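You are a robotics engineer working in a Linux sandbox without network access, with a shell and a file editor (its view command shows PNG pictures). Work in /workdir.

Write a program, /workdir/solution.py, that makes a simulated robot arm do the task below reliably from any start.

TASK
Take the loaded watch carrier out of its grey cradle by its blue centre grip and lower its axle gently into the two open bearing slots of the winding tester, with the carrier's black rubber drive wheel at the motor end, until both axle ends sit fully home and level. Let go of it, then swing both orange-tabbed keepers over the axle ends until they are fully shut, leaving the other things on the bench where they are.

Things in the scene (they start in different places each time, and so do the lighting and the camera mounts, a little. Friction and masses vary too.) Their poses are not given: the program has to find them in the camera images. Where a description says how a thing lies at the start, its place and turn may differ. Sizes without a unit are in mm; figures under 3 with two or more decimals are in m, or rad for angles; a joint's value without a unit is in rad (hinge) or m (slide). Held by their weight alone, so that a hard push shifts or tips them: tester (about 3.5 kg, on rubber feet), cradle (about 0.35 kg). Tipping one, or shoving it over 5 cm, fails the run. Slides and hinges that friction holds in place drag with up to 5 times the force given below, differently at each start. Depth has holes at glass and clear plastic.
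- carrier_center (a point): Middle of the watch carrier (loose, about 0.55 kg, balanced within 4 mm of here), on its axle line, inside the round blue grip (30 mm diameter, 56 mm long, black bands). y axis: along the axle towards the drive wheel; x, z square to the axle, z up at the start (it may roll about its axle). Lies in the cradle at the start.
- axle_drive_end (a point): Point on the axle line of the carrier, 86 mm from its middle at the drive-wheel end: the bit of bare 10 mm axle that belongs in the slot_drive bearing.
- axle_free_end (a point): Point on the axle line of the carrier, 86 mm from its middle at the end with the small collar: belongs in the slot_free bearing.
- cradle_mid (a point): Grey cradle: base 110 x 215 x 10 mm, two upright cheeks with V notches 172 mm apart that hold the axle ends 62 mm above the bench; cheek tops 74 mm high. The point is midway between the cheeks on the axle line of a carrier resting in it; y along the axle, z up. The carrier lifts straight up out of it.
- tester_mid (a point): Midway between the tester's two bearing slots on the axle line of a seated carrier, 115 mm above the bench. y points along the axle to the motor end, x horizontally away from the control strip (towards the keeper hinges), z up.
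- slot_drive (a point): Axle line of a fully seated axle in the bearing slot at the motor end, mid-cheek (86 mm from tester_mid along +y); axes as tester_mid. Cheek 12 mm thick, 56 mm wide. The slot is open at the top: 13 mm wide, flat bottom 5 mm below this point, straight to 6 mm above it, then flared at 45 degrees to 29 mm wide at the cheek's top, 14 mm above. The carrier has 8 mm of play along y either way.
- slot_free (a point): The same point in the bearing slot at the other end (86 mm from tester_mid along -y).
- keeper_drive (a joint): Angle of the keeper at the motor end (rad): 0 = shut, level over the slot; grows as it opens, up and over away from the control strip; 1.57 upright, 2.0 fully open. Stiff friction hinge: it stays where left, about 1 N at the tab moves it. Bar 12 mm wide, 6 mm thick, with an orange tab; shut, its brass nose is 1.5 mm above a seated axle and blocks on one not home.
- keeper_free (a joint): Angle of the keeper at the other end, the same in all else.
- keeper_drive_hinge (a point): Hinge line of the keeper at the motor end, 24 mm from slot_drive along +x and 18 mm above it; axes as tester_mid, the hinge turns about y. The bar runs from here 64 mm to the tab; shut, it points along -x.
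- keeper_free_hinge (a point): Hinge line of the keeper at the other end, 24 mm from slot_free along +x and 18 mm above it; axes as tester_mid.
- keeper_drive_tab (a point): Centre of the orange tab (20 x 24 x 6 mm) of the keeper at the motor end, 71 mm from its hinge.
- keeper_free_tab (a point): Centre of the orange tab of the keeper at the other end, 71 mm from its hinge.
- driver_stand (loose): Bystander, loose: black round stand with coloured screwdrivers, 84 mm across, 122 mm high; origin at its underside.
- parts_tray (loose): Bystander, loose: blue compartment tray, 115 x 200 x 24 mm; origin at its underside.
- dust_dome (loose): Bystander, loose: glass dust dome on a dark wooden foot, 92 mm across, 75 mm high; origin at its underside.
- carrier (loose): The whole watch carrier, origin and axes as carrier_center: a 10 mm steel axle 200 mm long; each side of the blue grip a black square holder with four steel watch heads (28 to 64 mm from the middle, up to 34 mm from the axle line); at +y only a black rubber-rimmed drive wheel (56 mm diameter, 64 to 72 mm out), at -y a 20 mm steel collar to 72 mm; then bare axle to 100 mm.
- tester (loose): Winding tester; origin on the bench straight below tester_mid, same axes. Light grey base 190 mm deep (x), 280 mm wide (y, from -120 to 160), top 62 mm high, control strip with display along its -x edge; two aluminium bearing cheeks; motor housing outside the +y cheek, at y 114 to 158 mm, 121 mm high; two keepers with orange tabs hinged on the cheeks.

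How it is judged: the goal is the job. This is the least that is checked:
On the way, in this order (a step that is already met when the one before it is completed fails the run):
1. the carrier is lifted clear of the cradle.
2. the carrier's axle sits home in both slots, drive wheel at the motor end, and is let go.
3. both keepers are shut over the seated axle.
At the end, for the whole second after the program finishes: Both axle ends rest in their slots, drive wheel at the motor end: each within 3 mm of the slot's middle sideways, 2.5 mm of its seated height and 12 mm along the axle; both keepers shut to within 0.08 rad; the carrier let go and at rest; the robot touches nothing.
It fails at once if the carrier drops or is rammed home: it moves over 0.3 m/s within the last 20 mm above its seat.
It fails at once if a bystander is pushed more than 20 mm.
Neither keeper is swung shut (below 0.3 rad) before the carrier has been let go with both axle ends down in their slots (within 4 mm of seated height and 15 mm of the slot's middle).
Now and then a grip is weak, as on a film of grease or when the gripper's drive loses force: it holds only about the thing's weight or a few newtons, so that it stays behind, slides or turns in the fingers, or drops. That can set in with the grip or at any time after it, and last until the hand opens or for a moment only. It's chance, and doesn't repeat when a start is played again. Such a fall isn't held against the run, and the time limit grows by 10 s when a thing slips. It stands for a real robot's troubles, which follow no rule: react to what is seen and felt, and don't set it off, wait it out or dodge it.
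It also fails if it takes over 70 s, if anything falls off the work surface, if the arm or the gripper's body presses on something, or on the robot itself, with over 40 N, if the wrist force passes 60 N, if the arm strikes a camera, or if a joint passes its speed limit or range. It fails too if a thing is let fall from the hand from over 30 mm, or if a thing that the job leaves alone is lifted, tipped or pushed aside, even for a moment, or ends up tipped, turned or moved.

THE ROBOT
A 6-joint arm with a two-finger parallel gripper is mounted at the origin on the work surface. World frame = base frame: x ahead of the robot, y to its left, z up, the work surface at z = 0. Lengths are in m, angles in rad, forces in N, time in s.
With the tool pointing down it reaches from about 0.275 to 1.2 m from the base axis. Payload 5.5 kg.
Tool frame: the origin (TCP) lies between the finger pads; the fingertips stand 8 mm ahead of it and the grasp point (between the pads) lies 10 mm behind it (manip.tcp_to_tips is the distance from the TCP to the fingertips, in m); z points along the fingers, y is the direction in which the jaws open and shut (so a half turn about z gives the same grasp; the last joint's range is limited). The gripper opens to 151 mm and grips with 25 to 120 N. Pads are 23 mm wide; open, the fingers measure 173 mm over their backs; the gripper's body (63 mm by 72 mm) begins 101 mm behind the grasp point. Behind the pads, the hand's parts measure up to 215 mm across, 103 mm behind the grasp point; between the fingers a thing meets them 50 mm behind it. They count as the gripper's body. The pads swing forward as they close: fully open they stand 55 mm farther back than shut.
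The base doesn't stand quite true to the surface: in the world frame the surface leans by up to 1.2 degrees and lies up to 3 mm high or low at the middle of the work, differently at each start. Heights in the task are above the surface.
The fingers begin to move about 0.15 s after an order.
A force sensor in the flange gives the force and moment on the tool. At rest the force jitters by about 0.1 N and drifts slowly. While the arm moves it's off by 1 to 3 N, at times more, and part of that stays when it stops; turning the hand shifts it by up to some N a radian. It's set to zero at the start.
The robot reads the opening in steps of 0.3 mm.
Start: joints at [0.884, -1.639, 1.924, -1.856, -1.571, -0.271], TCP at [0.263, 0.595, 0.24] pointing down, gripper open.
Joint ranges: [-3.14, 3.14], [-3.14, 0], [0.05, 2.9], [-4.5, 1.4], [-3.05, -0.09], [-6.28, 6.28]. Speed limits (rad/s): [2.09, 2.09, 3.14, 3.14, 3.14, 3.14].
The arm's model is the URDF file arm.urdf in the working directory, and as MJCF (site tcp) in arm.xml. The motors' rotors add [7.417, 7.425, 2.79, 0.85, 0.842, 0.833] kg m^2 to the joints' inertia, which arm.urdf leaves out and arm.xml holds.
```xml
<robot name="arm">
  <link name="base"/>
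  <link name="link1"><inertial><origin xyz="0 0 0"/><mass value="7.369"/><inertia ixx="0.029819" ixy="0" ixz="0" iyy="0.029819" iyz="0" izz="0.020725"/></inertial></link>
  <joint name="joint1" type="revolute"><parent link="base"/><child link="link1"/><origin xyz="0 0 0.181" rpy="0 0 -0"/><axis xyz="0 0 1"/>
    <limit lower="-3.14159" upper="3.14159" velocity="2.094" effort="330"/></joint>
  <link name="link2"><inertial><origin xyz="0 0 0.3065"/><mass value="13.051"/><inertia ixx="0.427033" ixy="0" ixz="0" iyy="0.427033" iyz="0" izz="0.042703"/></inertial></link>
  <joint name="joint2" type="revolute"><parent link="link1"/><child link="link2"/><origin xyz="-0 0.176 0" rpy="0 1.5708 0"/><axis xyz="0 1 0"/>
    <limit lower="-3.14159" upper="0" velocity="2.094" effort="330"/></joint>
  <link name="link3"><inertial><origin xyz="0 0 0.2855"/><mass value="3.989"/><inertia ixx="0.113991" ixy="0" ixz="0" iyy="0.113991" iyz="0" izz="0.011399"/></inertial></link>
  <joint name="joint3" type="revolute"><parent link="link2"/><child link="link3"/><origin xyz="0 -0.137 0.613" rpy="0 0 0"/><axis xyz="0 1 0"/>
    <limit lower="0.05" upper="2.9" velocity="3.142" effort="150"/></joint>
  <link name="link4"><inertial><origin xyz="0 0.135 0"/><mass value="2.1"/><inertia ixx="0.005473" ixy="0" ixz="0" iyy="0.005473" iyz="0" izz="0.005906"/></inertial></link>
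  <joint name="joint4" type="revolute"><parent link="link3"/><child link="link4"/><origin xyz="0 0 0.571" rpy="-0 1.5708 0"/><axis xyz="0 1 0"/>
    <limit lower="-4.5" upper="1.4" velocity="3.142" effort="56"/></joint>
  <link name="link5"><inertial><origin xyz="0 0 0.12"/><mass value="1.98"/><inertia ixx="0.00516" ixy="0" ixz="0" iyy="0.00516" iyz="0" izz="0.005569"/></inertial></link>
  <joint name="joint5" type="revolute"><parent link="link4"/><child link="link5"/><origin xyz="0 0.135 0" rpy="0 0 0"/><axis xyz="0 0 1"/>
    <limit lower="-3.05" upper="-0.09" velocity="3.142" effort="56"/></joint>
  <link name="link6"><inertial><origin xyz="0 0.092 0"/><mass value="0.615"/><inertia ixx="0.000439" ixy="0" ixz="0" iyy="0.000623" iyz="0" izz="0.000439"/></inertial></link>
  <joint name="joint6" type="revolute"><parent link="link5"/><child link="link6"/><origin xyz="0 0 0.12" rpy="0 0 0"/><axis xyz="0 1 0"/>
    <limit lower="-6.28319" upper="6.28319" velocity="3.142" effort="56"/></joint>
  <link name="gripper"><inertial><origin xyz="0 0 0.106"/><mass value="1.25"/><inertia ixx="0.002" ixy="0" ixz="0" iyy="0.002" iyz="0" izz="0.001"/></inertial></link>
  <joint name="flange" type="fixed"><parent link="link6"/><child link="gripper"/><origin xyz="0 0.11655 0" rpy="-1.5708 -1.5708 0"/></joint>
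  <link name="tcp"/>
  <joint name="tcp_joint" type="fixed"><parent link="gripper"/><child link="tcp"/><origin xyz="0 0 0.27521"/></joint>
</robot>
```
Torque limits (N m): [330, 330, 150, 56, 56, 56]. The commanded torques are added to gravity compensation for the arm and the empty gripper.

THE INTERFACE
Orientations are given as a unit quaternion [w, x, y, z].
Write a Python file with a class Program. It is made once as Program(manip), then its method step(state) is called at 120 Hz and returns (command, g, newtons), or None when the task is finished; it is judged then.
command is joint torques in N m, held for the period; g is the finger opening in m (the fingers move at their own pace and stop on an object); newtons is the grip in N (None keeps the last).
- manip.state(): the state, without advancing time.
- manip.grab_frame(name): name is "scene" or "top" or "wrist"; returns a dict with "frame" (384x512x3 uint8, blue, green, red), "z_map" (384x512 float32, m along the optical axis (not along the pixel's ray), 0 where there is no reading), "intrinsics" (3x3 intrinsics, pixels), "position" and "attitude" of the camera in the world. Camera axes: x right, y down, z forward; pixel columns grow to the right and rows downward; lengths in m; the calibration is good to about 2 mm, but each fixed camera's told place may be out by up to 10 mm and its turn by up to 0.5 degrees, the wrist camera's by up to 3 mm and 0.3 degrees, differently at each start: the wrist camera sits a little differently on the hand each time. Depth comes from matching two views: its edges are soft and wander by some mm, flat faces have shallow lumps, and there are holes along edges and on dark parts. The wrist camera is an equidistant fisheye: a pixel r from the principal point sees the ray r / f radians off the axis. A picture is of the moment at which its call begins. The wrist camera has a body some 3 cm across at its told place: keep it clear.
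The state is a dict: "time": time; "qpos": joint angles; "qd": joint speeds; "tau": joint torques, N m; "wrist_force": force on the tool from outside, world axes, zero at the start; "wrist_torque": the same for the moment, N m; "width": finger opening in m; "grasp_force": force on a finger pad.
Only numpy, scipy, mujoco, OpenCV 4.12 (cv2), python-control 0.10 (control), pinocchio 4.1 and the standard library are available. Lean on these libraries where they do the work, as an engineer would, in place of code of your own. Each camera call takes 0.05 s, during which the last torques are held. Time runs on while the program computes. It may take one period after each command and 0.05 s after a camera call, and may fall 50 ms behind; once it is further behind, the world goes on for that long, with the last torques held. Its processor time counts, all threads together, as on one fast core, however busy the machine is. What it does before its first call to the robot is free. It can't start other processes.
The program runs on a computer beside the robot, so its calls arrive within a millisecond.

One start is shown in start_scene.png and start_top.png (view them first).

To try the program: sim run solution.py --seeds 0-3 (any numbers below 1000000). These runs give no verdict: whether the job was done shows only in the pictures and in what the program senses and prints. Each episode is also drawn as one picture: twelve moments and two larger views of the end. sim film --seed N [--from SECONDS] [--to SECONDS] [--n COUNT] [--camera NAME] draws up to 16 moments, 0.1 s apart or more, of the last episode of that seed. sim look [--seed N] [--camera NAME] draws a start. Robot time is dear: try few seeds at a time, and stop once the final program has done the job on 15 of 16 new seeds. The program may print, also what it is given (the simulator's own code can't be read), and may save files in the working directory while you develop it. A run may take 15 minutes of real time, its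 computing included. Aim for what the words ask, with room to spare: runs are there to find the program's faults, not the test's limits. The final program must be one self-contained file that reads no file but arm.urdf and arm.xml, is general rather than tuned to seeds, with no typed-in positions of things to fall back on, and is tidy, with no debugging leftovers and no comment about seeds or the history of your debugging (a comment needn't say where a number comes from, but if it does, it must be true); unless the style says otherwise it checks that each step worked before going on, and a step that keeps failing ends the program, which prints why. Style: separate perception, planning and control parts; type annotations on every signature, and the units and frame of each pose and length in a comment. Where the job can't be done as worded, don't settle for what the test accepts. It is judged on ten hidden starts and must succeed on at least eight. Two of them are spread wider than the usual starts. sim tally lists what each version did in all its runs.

View /workdir/start_scene.png

View /workdir/start_top.png

```bash
cd /workdir; ls -la; cat arm.xml; sim --help; nproc; python -V
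```

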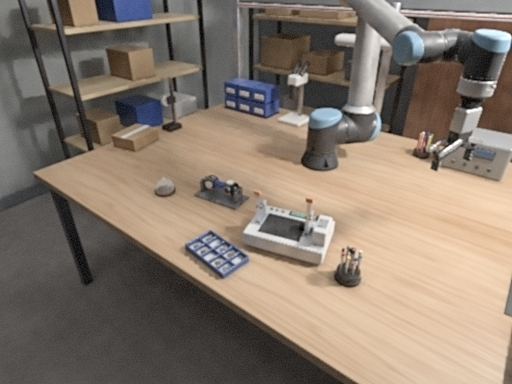

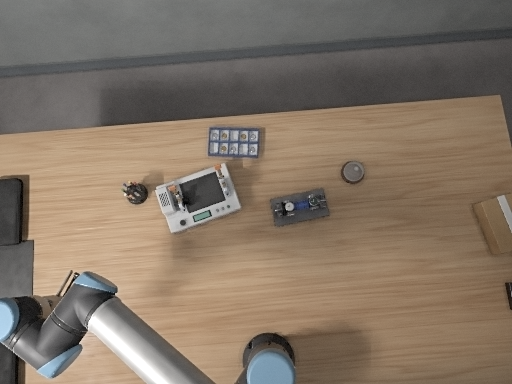

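```text
total 552
drwxr-xr-x  3 agent agent   4096 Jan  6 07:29 .
drwxr-xr-x 23 root  root    4096 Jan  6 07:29 ..
-rw-r--r--  1 agent agent   2863 Jan  1  1970 arm.urdf
-rw-r--r--  1 agent agent   1917 Jan  1  1970 arm.xml
drwxr-xr-x  2 agent agent   4096 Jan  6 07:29 pics
-rw-r--r--  1 agent agent 295766 Jan  1  1970 start_scene.png
-rw-r--r--  1 agent agent 245195 Jan  1  1970 start_top.png
<mujoco model="arm">
  <compiler angle="radian" eulerseq="XYZ"/>
  <worldbody>
    <body name="link1" pos="0 0 0.181" euler="0 0 -0">
      <joint name="joint1" axis="0 0 1" range="-3.14159 3.14159" armature="7.42"/>
      <inertial pos="0 0 0" mass="7.369" fullinertia="0.029819 0.029819 0.020725 0 0 0"/>
      <body name="link2" pos="-0 0.176 0" euler="0 1.5708 0">
        <joint name="joint2" axis="0 1 0" range="-3.14159 0" armature="7.43"/>
        <inertial pos="0 0 0.3065" mass="13.051" fullinertia="0.427033 0.427033 0.042703 0 0 0"/>
        <body name="link3" pos="0 -0.137 0.613" euler="0 0 0">
          <joint name="joint3" axis="0 1 0" range="0.05 2.9" armature="2.79"/>
          <inertial pos="0 0 0.2855" mass="3.989" fullinertia="0.113991 0.113991 0.011399 0 0 0"/>
          <body name="link4" pos="0 0 0.571" euler="-0 1.5708 0">
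            <joint name="joint4" axis="0 1 0" range="-4.5 1.4" armature="0.85"/>
            <inertial pos="0 0.135 0" mass="2.1" fullinertia="0.005473 0.005473 0.005906 0 0 0"/>
            <body name="link5" pos="0 0.135 0" euler="0 0 0">
              <joint name="joint5" axis="0 0 1" range="-3.05 -0.09" armature="0.842"/>
              <inertial pos="0 0 0.12" mass="1.98" fullinertia="0.00516 0.00516 0.005569 0 0 0"/>
              <body name="link6" pos="0 0 0.12" euler="0 0 0">
                <joint name="joint6" axis="0 1 0" range="-6.28319 6.28319" armature="0.833"/>
                <inertial pos="0 0.092 0" mass="0.615" fullinertia="0.000439 0.000623 0.000439 0 0 0"/>
                <body name="gripper" pos="0 0.11655 0" euler="-1.5708 -1.5708 0">
                  <inertial pos="0 0 0.106" mass="1.25" diaginertia="0.002 0.002 0.001"/>
                  <site name="tcp" pos="0 0 0.27521"/>
                </body>
              </body>
            </body>
          </body>
        </body>
      </body>
    </body>
  </worldbody>
</mujoco>usage: sim [-h] {run,look,film,tally} ...

positional arguments:
  {run,look,film,tally}

options:
  -h, --help            show this help message and exit
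4
Python 3.13.15
```

```bash
cd /workdir; for c in run look film tally; do sim $c --help; done; sim tally; ls pics; for s in 1 2 3 4 5 6; do sim look --seed $s --camera top; done; sim look --seed 1 --camera wrist; ls pics
```

```text
usage: sim run [-h] [--seeds SEEDS] [--film] program

positional arguments:
  program

options:
  -h, --help     show this help message and exit
  --seeds SEEDS
  --film
usage: sim look [-h] [--seed SEED] [--camera CAMERA]

options:
  -h, --help       show this help message and exit
  --seed SEED
  --camera CAMERA
usage: sim film [-h] [--seed SEED] [--from START] [--to STOP] [--n N]
                [--camera CAMERA]

options:
  -h, --help       show this help message and exit
  --seed SEED
  --from START
  --to STOP
  --n N
  --camera CAMERA
usage: sim tally [-h] [program]

positional arguments:
  program

options:
  -h, --help  show this help message and exit
no runs yet
picture: /workdir/pics/look_1.png
picture: /workdir/pics/look_2.png
picture: /workdir/pics/look_3.png
picture: /workdir/pics/look_4.png
picture: /workdir/pics/look_5.png
picture: /workdir/pics/look_6.png
picture: /workdir/pics/look_7.png
look_1.png
look_2.png
look_3.png
look_4.png
look_5.png
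look_6.png
look_7.png
```

```bash
cd /workdir; python -c "
import cv2,numpy as np
im=[cv2.imread(f'pics/look_{i}.png') for i in range(1,8)]
print([i.shape for i in im])
cv2.imwrite('m.png',np.vstack([np.hstack(im[:3]),np.hstack(im[3:6])]))"
```

View /workdir/m.png

View /workdir/pics/look_7.png

```text
[(384, 512, 3), (384, 512, 3), (384, 512, 3), (384, 512, 3), (384, 512, 3), (384, 512, 3), (384, 512, 3)]
```

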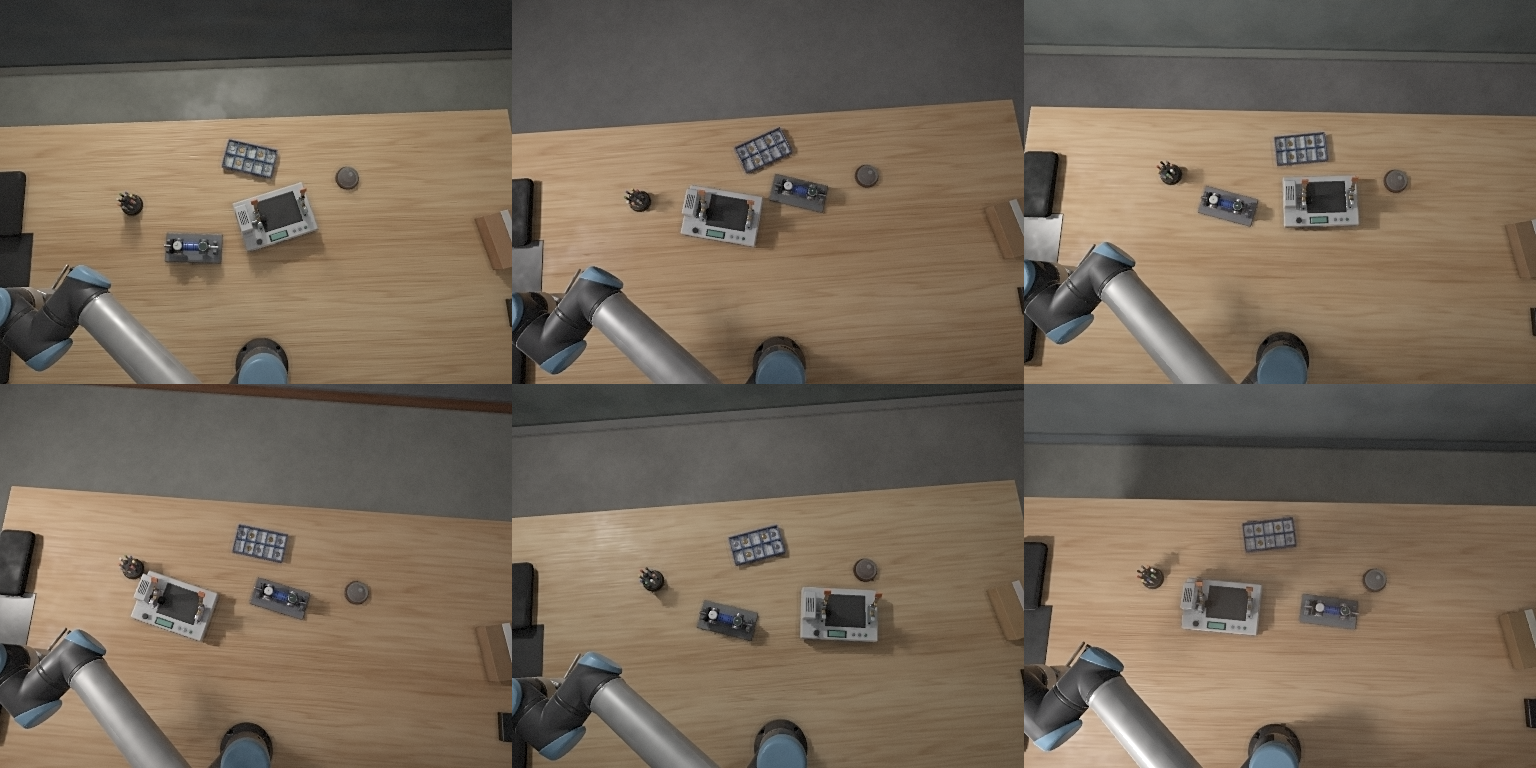

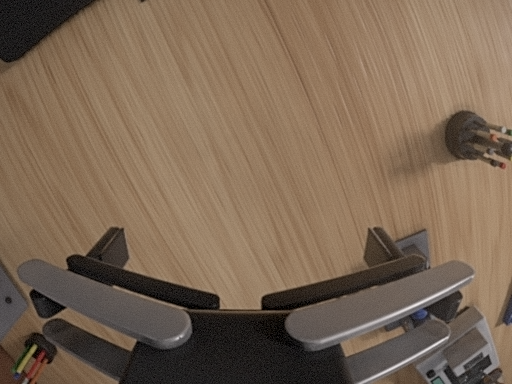

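```bash
cd /workdir; mkdir -p data dev; cat > dev/snap.py <<'E'
import numpy as np, pickle, os, glob
class Program:
    def __init__(s,m): s.m=m
    def step(s,st):
        d={n:s.m.grab_frame(n) for n in('top','scene','wrist')}; d['st']=st
        k=len(glob.glob('/workdir/data/snap*.pkl'))
        pickle.dump(d,open(f'/workdir/data/snap{k}_{os.getpid()}.pkl','wb'))
        print(k,st,[a for a in dir(s.m) if a[0]!='_'],s.m.tcp_to_tips)
        for n in('top','scene','wrist'): print(n,d[n]['intrinsics'].round(1).tolist(),d[n]['position'],d[n]['attitude'])
        return None
E
time sim run dev/snap.py --seeds 0-3; ls data pics
```

```text
seed 0: ran (1.45 s)
  peaks (forces smoothed over 0.04 s; joint_speed as a share of its limit): {'wrist_N': 0.48, 'joint_speed': 0.0}
  printed:
    3 {'time': 0.0, 'qpos': array([ 0.88398275, -1.6383353 ,  1.92518595, -1.85598649, -1.57079826,
           -0.27104548]), 'qd': array([ 0.00164895, -0.00095576, -0.00333297, -0.00138214, -0.00274688,
           -0.00010719]), 'tau': array([ 1.98771750e-03, -4.10602664e+01, -4.70360333e+01, -4.53781084e+00,
           -3.20860184e-02,  1.62172401e-02]), 'wrist_force': array([0., 0., 0.]), 'wrist_torque': array([-7.47873384e-05, -1.05228174e-03,  6.36536170e-04]), 'grasp_force': 0.0, 'width': 0.15078799999999998} ['Unreachable', 'grab_frame', 'state', 'tcp_to_tips'] 0.008
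    top [[418.6, 0.0, 251.6], [0.0, 418.6, 189.6], [0.0, 0.0, 1.0]] [ 0.30246766 -0.00715673  1.58783983] [ 0.07932331 -0.69411565  0.71189387 -0.071543  ]
    scene [[351.8, 0.0, 248.2], [0.0, 351.8, 186.8], [0.0, 0.0, 1.0]] [1.46294307 0.71790416 0.83475361] [-0.21402891  0.36895313  0.79413454 -0.43291516]
    wrist [[316.7, 0.0, 254.0], [0.0, 316.7, 193.3], [0.0, 0.0, 1.0]] [0.30360286 0.6794589  0.45402777] [ 0.17168903  0.96332702 -0.20288238 -0.03691434]
seed 1: ran (1.45 s)
  peaks (forces smoothed over 0.04 s; joint_speed as a share of its limit): {'wrist_N': 0.5, 'joint_speed': 0.0}
  printed:
    2 {'time': 0.0, 'qpos': array([ 0.88401191, -1.63833089,  1.92516263, -1.85600332, -1.5707912 ,
           -0.27098945]), 'qd': array([-0.00061474,  0.00064479, -0.00284576, -0.00015076,  0.00356803,
            0.00275578]), 'tau': array([-8.60375981e-01, -3.94708353e+01, -4.73236056e+01, -4.59367697e+00,
           -2.11107221e-03,  3.77150983e-02]), 'wrist_force': array([0., 0., 0.]), 'wrist_torque': array([0.01219654, 0.00813056, 0.00459579]), 'grasp_force': 0.0, 'width': 0.15078799999999998} ['Unreachable', 'grab_frame', 'state', 'tcp_to_tips'] 0.008
    top [[418.6, 0.0, 251.6], [0.0, 418.6, 189.6], [0.0, 0.0, 1.0]] [0.30606534 0.02436187 1.6082175 ] [ 0.07438273 -0.69054214  0.71609281 -0.06949719]
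    scene [[351.8, 0.0, 248.2], [0.0, 351.8, 186.8], [0.0, 0.0, 1.0]] [1.47999001 0.70775713 0.76710311] [-0.22321512  0.37385386  0.78318621 -0.44387798]
    wrist [[316.7, 0.0, 254.0], [0.0, 316.7, 193.3], [0.0, 0.0, 1.0]] [0.30359277 0.67945624 0.45403453] [ 0.1716868   0.96332831 -0.20287844 -0.0369128 ]
seed 2: ran (1.45 s)
  peaks (forces smoothed over 0.04 s; joint_speed as a share of its limit): {'wrist_N': 0.48, 'joint_speed': 0.0}
  printed:
    0 {'time': 0.0, 'qpos': array([ 0.88403054, -1.63831174,  1.92516866, -1.85598948, -1.57081566,
           -0.27097233]), 'qd': array([-0.00102921, -0.0014032 ,  0.00203933,  0.00117021,  0.00197946,
           -0.00252097]), 'tau': array([ 2.08446133e-01, -4.15299881e+01, -4.69641981e+01, -4.52430701e+00,
           -2.43787682e-02, -2.92106626e-02]), 'wrist_force': array([0., 0., 0.]), 'wrist_torque': array([-0.00018723,  0.00177189,  0.00133617]), 'grasp_force': 0.0, 'width': 0.15078799999999998} ['Unreachable', 'grab_frame', 'state', 'tcp_to_tips'] 0.008
    top [[418.6, 0.0, 251.6], [0.0, 418.6, 189.6], [0.0, 0.0, 1.0]] [0.2887275  0.01527337 1.61130724] [ 0.080141   -0.67489613  0.72946351 -0.07730214]
    scene [[351.8, 0.0, 248.2], [0.0, 351.8, 186.8], [0.0, 0.0, 1.0]] [1.47780942 0.72525879 0.81869626] [-0.20347436  0.37711021  0.78939019 -0.43960118]
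    wrist [[316.7, 0.0, 254.0], [0.0, 316.7, 193.3], [0.0, 0.0, 1.0]] [0.30360167 0.67945972 0.45402854] [ 0.17168921  0.96332673 -0.2028836  -0.03691446]
seed 3: ran (1.45 s)
  peaks (forces smoothed over 0.04 s; joint_speed as a share of its limit): {'wrist_N': 0.51, 'joint_speed': 0.0}
  printed:
    1 {'time': 0.0, 'qpos': array([ 0.88400226, -1.63831238,  1.92514603, -1.85599282, -1.57076784,
           -0.27100054]), 'qd': array([-0.00156567,  0.00170753,  0.0003178 ,  0.00183109, -0.00065567,
           -0.00175045]), 'tau': array([ 1.03348427e+00, -4.19253725e+01, -4.69051908e+01, -4.46570708e+00,
            5.05049630e-02, -5.73340017e-03]), 'wrist_force': array([0., 0., 0.]), 'wrist_torque': array([-0.00960166,  0.00150388,  0.00731959]), 'grasp_force': 0.0, 'width': 0.15078799999999998} ['Unreachable', 'grab_frame', 'state', 'tcp_to_tips'] 0.008
    top [[418.6, 0.0, 251.6], [0.0, 418.6, 189.6], [0.0, 0.0, 1.0]] [0.27502479 0.01183136 1.60430643] [-0.07825404  0.71097256 -0.69508749  0.07244099]
    scene [[351.8, 0.0, 248.2], [0.0, 351.8, 186.8], [0.0, 0.0, 1.0]] [1.46497521 0.71729327 0.82678025] [-0.19938775  0.37946984  0.7906669  -0.43714186]
    wrist [[316.7, 0.0, 254.0], [0.0, 316.7, 193.3], [0.0, 0.0, 1.0]] [0.30361073 0.67945795 0.45402666] [ 0.17169074  0.96332567 -0.20288742 -0.0369139 ]
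4 run
data:
snap0_1260.pkl
snap1_1259.pkl
snap2_1261.pkl
snap3_1263.pkl

pics:
look_1.png
look_2.png
look_3.png
look_4.png
look_5.png
look_6.png
look_7.png

real	0m3.502s
user	0m0.029s
sys	0m0.004s
```

```bash
cd /workdir; cat > dev/u.py <<'E'
import numpy as np,cv2,pickle,glob,mujoco
from scipy.spatial.transform import Rotation as Ro
def rot(q): return Ro.from_quat(q,scalar_first=True).as_matrix()
def cloud(f,fish=False):
    K=f['intrinsics'];v,u=np.mgrid[:384,:512];x=(u-K[0,2])/K[0,0];y=(v-K[1,2])/K[1,1]
    if fish:
        r=np.hypot(x,y)+1e-9;s=np.tan(r)/r;x=x*s;y=y*s
    z=f['z_map'];P=np.dstack([x*z,y*z,z])@rot(f['attitude']).T+f['position'];P[z<=0]=np.nan
    return P
def hcol(z,lo=-.01,hi=.2):
    c=cv2.applyColorMap(np.clip((np.nan_to_num(z)-lo)/(hi-lo)*255,0,255).astype(np.uint8),cv2.COLORMAP_TURBO);c[np.isnan(z)]=255;return c
E
cat > dev/a.py <<'E'
from u import *
rows=[]
for p in sorted(glob.glob('../data/snap*'))[:3]:
    d=pickle.load(open(p,'rb'));f=d['top'];P=cloud(f)
    s=np.s_[110:270,110:400]
    rows.append(cv2.resize(np.hstack([f['frame'][s],hcol(P[...,2])[s]]),None,fx=3,fy=3,interpolation=cv2.INTER_NEAREST))
cv2.imwrite('../m.png',np.vstack(rows))
m=mujoco.MjModel.from_xml_path('../arm.xml');D=mujoco.MjData(m);D.qpos[:]=d['st']['qpos'];mujoco.mj_forward(m,D)
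R=D.site_xmat[0].reshape(3,3);f=d['wrist'];print(R,D.site_xpos[0]);print(R.T@(f['position']-D.site_xpos[0]),R.T@rot(f['attitude']))
cv2.imwrite('../m2.png',np.hstack([f['frame'],hcol(cloud(f,True)[...,2],-.02,.4)]))
E
cd dev; python a.py
```

View /workdir/m.png

View /workdir/m2.png

```text
[[ 4.03913119e-01  9.14796765e-01 -1.03543843e-03]
 [ 9.14796001e-01 -4.03914208e-01 -1.26030820e-03]
 [-1.57115416e-03 -4.38159920e-04 -9.99998670e-01]] [0.26215351 0.59414733 0.23910106]
[ 0.09444041  0.00335684 -0.21508361] [[ 3.97107536e-04 -9.38864981e-01 -3.44285332e-01]
 [ 9.99999405e-01  7.22767119e-04 -8.17558610e-04]
 [ 1.01641527e-03 -3.44284803e-01  9.38864709e-01]]
```

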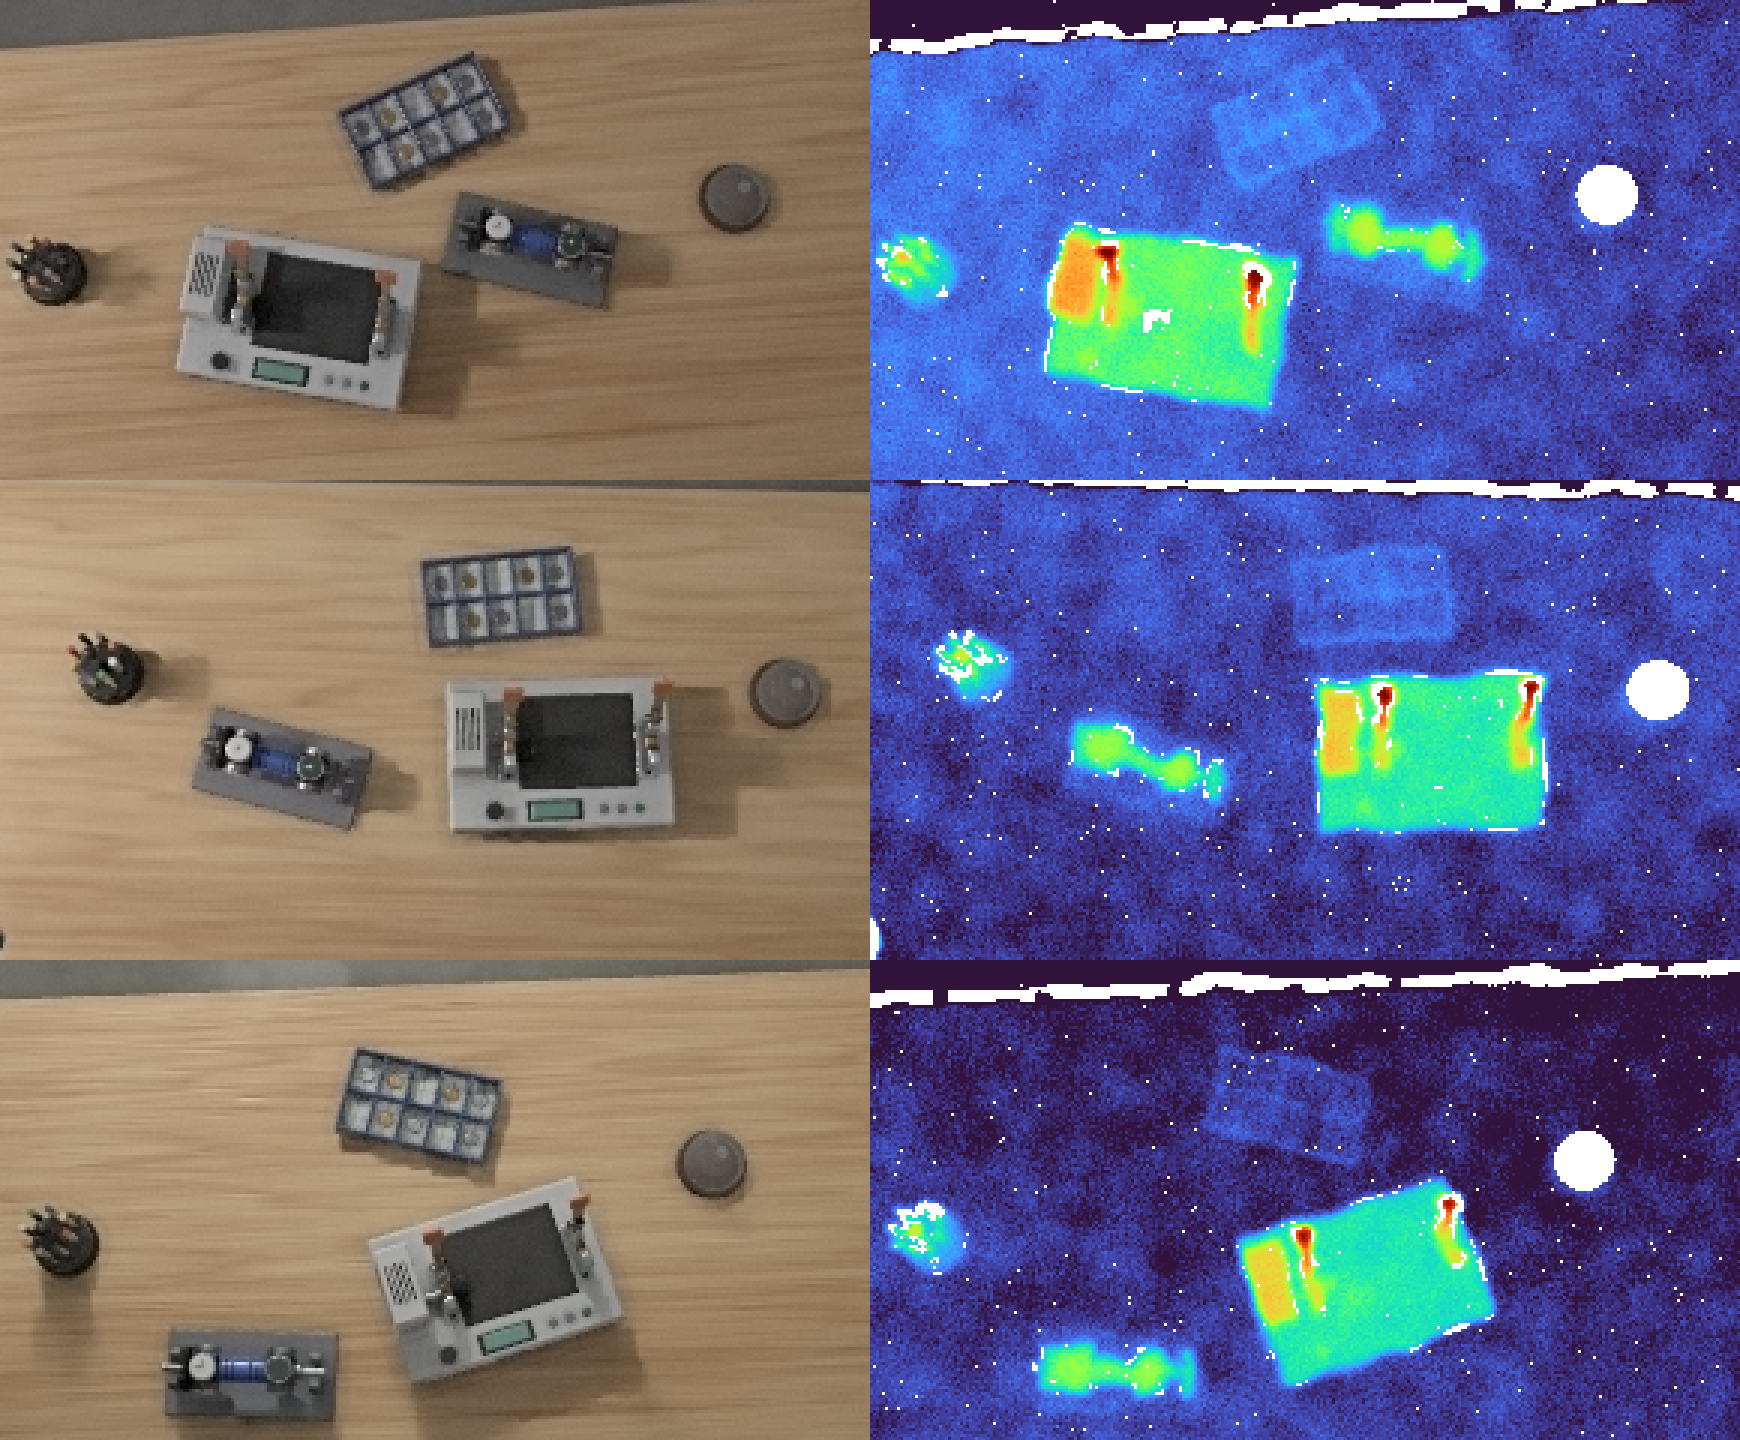

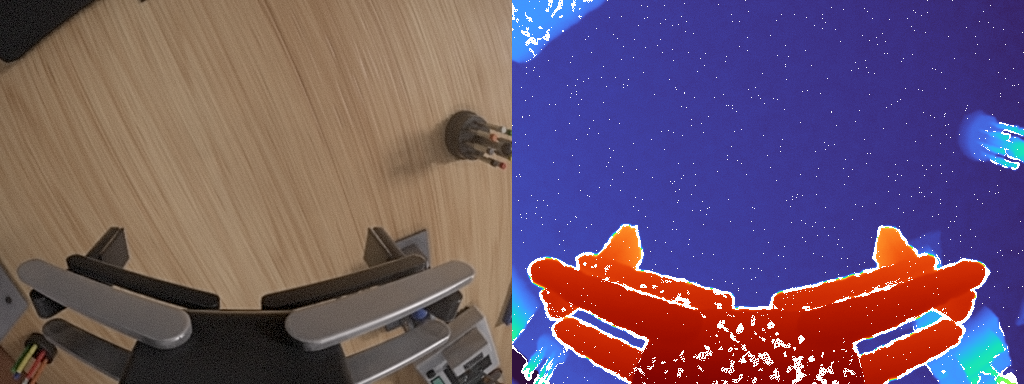

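```bash
cd /workdir; cat > dev/collect.py <<'E'
import numpy as np, pickle, os, cv2, mujoco
from scipy.spatial.transform import Rotation as Ro
def rot(q): return Ro.from_quat(q,scalar_first=True).as_matrix()
def cloud(f):
    K=f['intrinsics'];v,u=np.mgrid[:384,:512];x=(u-K[0,2])/K[0,0];y=(v-K[1,2])/K[1,1]
    z=f['z_map'];P=np.dstack([x*z,y*z,z])@rot(f['attitude']).T+f['position'];P[z<=0]=np.nan
    return P
def down(y): c,s=np.cos(y),np.sin(y); return np.array([[c,s,0],[s,-c,0],[0,0,-1.]])
DT=1/120
class Program:
    def __init__(s,m):
        s.m=m;s.M=mujoco.MjModel.from_xml_path('arm.xml');s.M.opt.gravity[:]=0;s.D=mujoco.MjData(s.M);s.g=s.run();s.qr=None;s.I=np.zeros(6);s.w=.15;s.log=[];s.fr=[];s.hold=False;s.N=60
    def fk(s,q):
        s.D.qpos[:]=q;mujoco.mj_kinematics(s.M,s.D);mujoco.mj_comPos(s.M,s.D);J=np.zeros((6,6));mujoco.mj_jacSite(s.M,s.D,J[:3],J[3:],0)
        return s.D.site_xpos[0].copy(),s.D.site_xmat[0].reshape(3,3).copy(),J
    def step(s,st):
        s.st=st
        if s.qr is None: s.qr=st['qpos'].copy();s.vr=np.zeros(6);s.p,s.R,_=s.fk(s.qr)
        try: next(s.g)
        except StopIteration:
            pickle.dump((s.fr,s.log),open(f'data/col_{os.getpid()}.pkl','wb'));print(os.getpid());return None
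        q=s.qr.copy()
        for _ in range(2):
            p,R,J=s.fk(q);q+=np.linalg.solve(J,np.r_[s.p-p,Ro.from_matrix(s.R@R.T).as_rotvec()])
        v=(q-s.qr)/DT;a=(v-s.vr)/DT;s.qr=q;s.vr=v
        e=q-st['qpos'];w=25
        s.D.qpos[:]=st['qpos'];s.D.qvel[:]=st['qd'];mujoco.mj_forward(s.M,s.D)
        u=np.zeros(6);mujoco.mj_mulM(s.M,s.D,u,w*w*e);s.I+=u*4*DT
        u2=np.zeros(6);mujoco.mj_mulM(s.M,s.D,u2,a+1.8*w*(v-st['qd']))
        tau=u+u2+s.I+s.D.qfrc_bias
        s.log.append((st,q,v,tau,s.p.copy(),s.fk(st['qpos'])[0]))
        return tau,s.w,s.N
    def move(s,p,R,T):
        p0,R0=s.p,s.R;r=Ro.from_matrix(R@R0.T).as_rotvec();n=int(T/DT)
        for i in range(1,n+1):
            t=i/n;k=t**3*(10-15*t+6*t*t);s.p=p0+k*(p-p0);s.R=Ro.from_rotvec(k*r).as_matrix()@R0;yield
    def wait(s,T):
        for _ in range(int(T/DT)): yield
    def snap(s,n):
        yield from s.wait(.3);f=s.m.grab_frame('wrist');f['q']=s.st['qpos'];f['n']=n;s.fr.append(f);yield
    def run(s):
        f=s.m.grab_frame('top');f['n']='top';s.fr.append(f);P=cloud(f)
        m=((P[...,2]>.04)&(P[...,2]<.25)&(abs(P[...,1])<.5)&(P[...,0]>.3)&(P[...,0]<1)).astype(np.uint8)
        n,L,S,_=cv2.connectedComponentsWithStats(m);o=np.argsort(-S[1:,4])+1
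        def pose(k):
            X=P[L==k][:,:2];c=X.mean(0);d=np.linalg.svd(X-c,full_matrices=False)[2][0];d*=np.sign(d[1]);return c,np.arctan2(d[1],d[0]),np.ptp(X@d)
        ct,yt,_=pose(o[0]);cc,yc,_=max((pose(k) for k in o[1:4] if S[k,4]>100),key=lambda a:a[2]);print(ct,yt,cc,yc)
        ct=ct+.02*np.array([np.sin(yt),-np.cos(yt)])-.02*np.array([np.cos(yt),np.sin(yt)])
        yield
        yield from s.move(np.r_[ct,.28],down(yt),2);yield from s.snap('t0')
        yield from s.move(np.r_[ct-.05*np.array([np.cos(yt),np.sin(yt)]),.22],down(yt),1);yield from s.snap('t1')
        yield from s.move(np.r_[ct-.05*np.array([np.sin(yt),-np.cos(yt)]),.24],down(yt-np.pi/2),1.8);yield from s.snap('t2')
        yield from s.move(np.r_[ct+.05*np.array([np.cos(yt),np.sin(yt)]),.24],down(yt-np.pi),1.8);yield from s.snap('t3')
        yield from s.move(np.r_[cc,.24],down(yc-np.pi/2),1.8);yield from s.snap('c0')
        yield from s.move(np.r_[cc-.03*np.array([np.sin(yc),-np.cos(yc)]),.13],down(yc-np.pi/2),1);yield from s.snap('c1')
        yield from s.move(np.r_[cc-.03*np.array([np.cos(yc),np.sin(yc)]),.14],down(yc),1.8);yield from s.snap('c2')
        s.w=0;yield from s.move(np.r_[cc,.2],down(yc),1.5);yield from s.snap('c3')
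E
sim run dev/collect.py --seeds 0-1
```

```text
seed 0: ran (16.99 s, 0.07 s of it while the program computed)
  peaks (forces smoothed over 0.04 s; joint_speed as a share of its limit): {'wrist_N': 1.54, 'joint_speed': 0.93}
  printed:
    [0.53275281 0.2818868 ] 1.2913339818982728 [ 0.59461758 -0.14354033] 1.7404001080301135
    1868
seed 1: ran (16.97 s, 0.05 s of it while the program computed)
  peaks (forces smoothed over 0.04 s; joint_speed as a share of its limit): {'wrist_N': 1.98, 'joint_speed': 0.7}
  printed:
    [ 0.5177835 -0.0506997] 1.8454818301838347 [0.42085241 0.26156569] 1.4981653939958492
    1869
seed 0 drawn, picture: /workdir/pics/film_6_0.png
seed 1 drawn, picture: /workdir/pics/film_6_1.png
2 run
```

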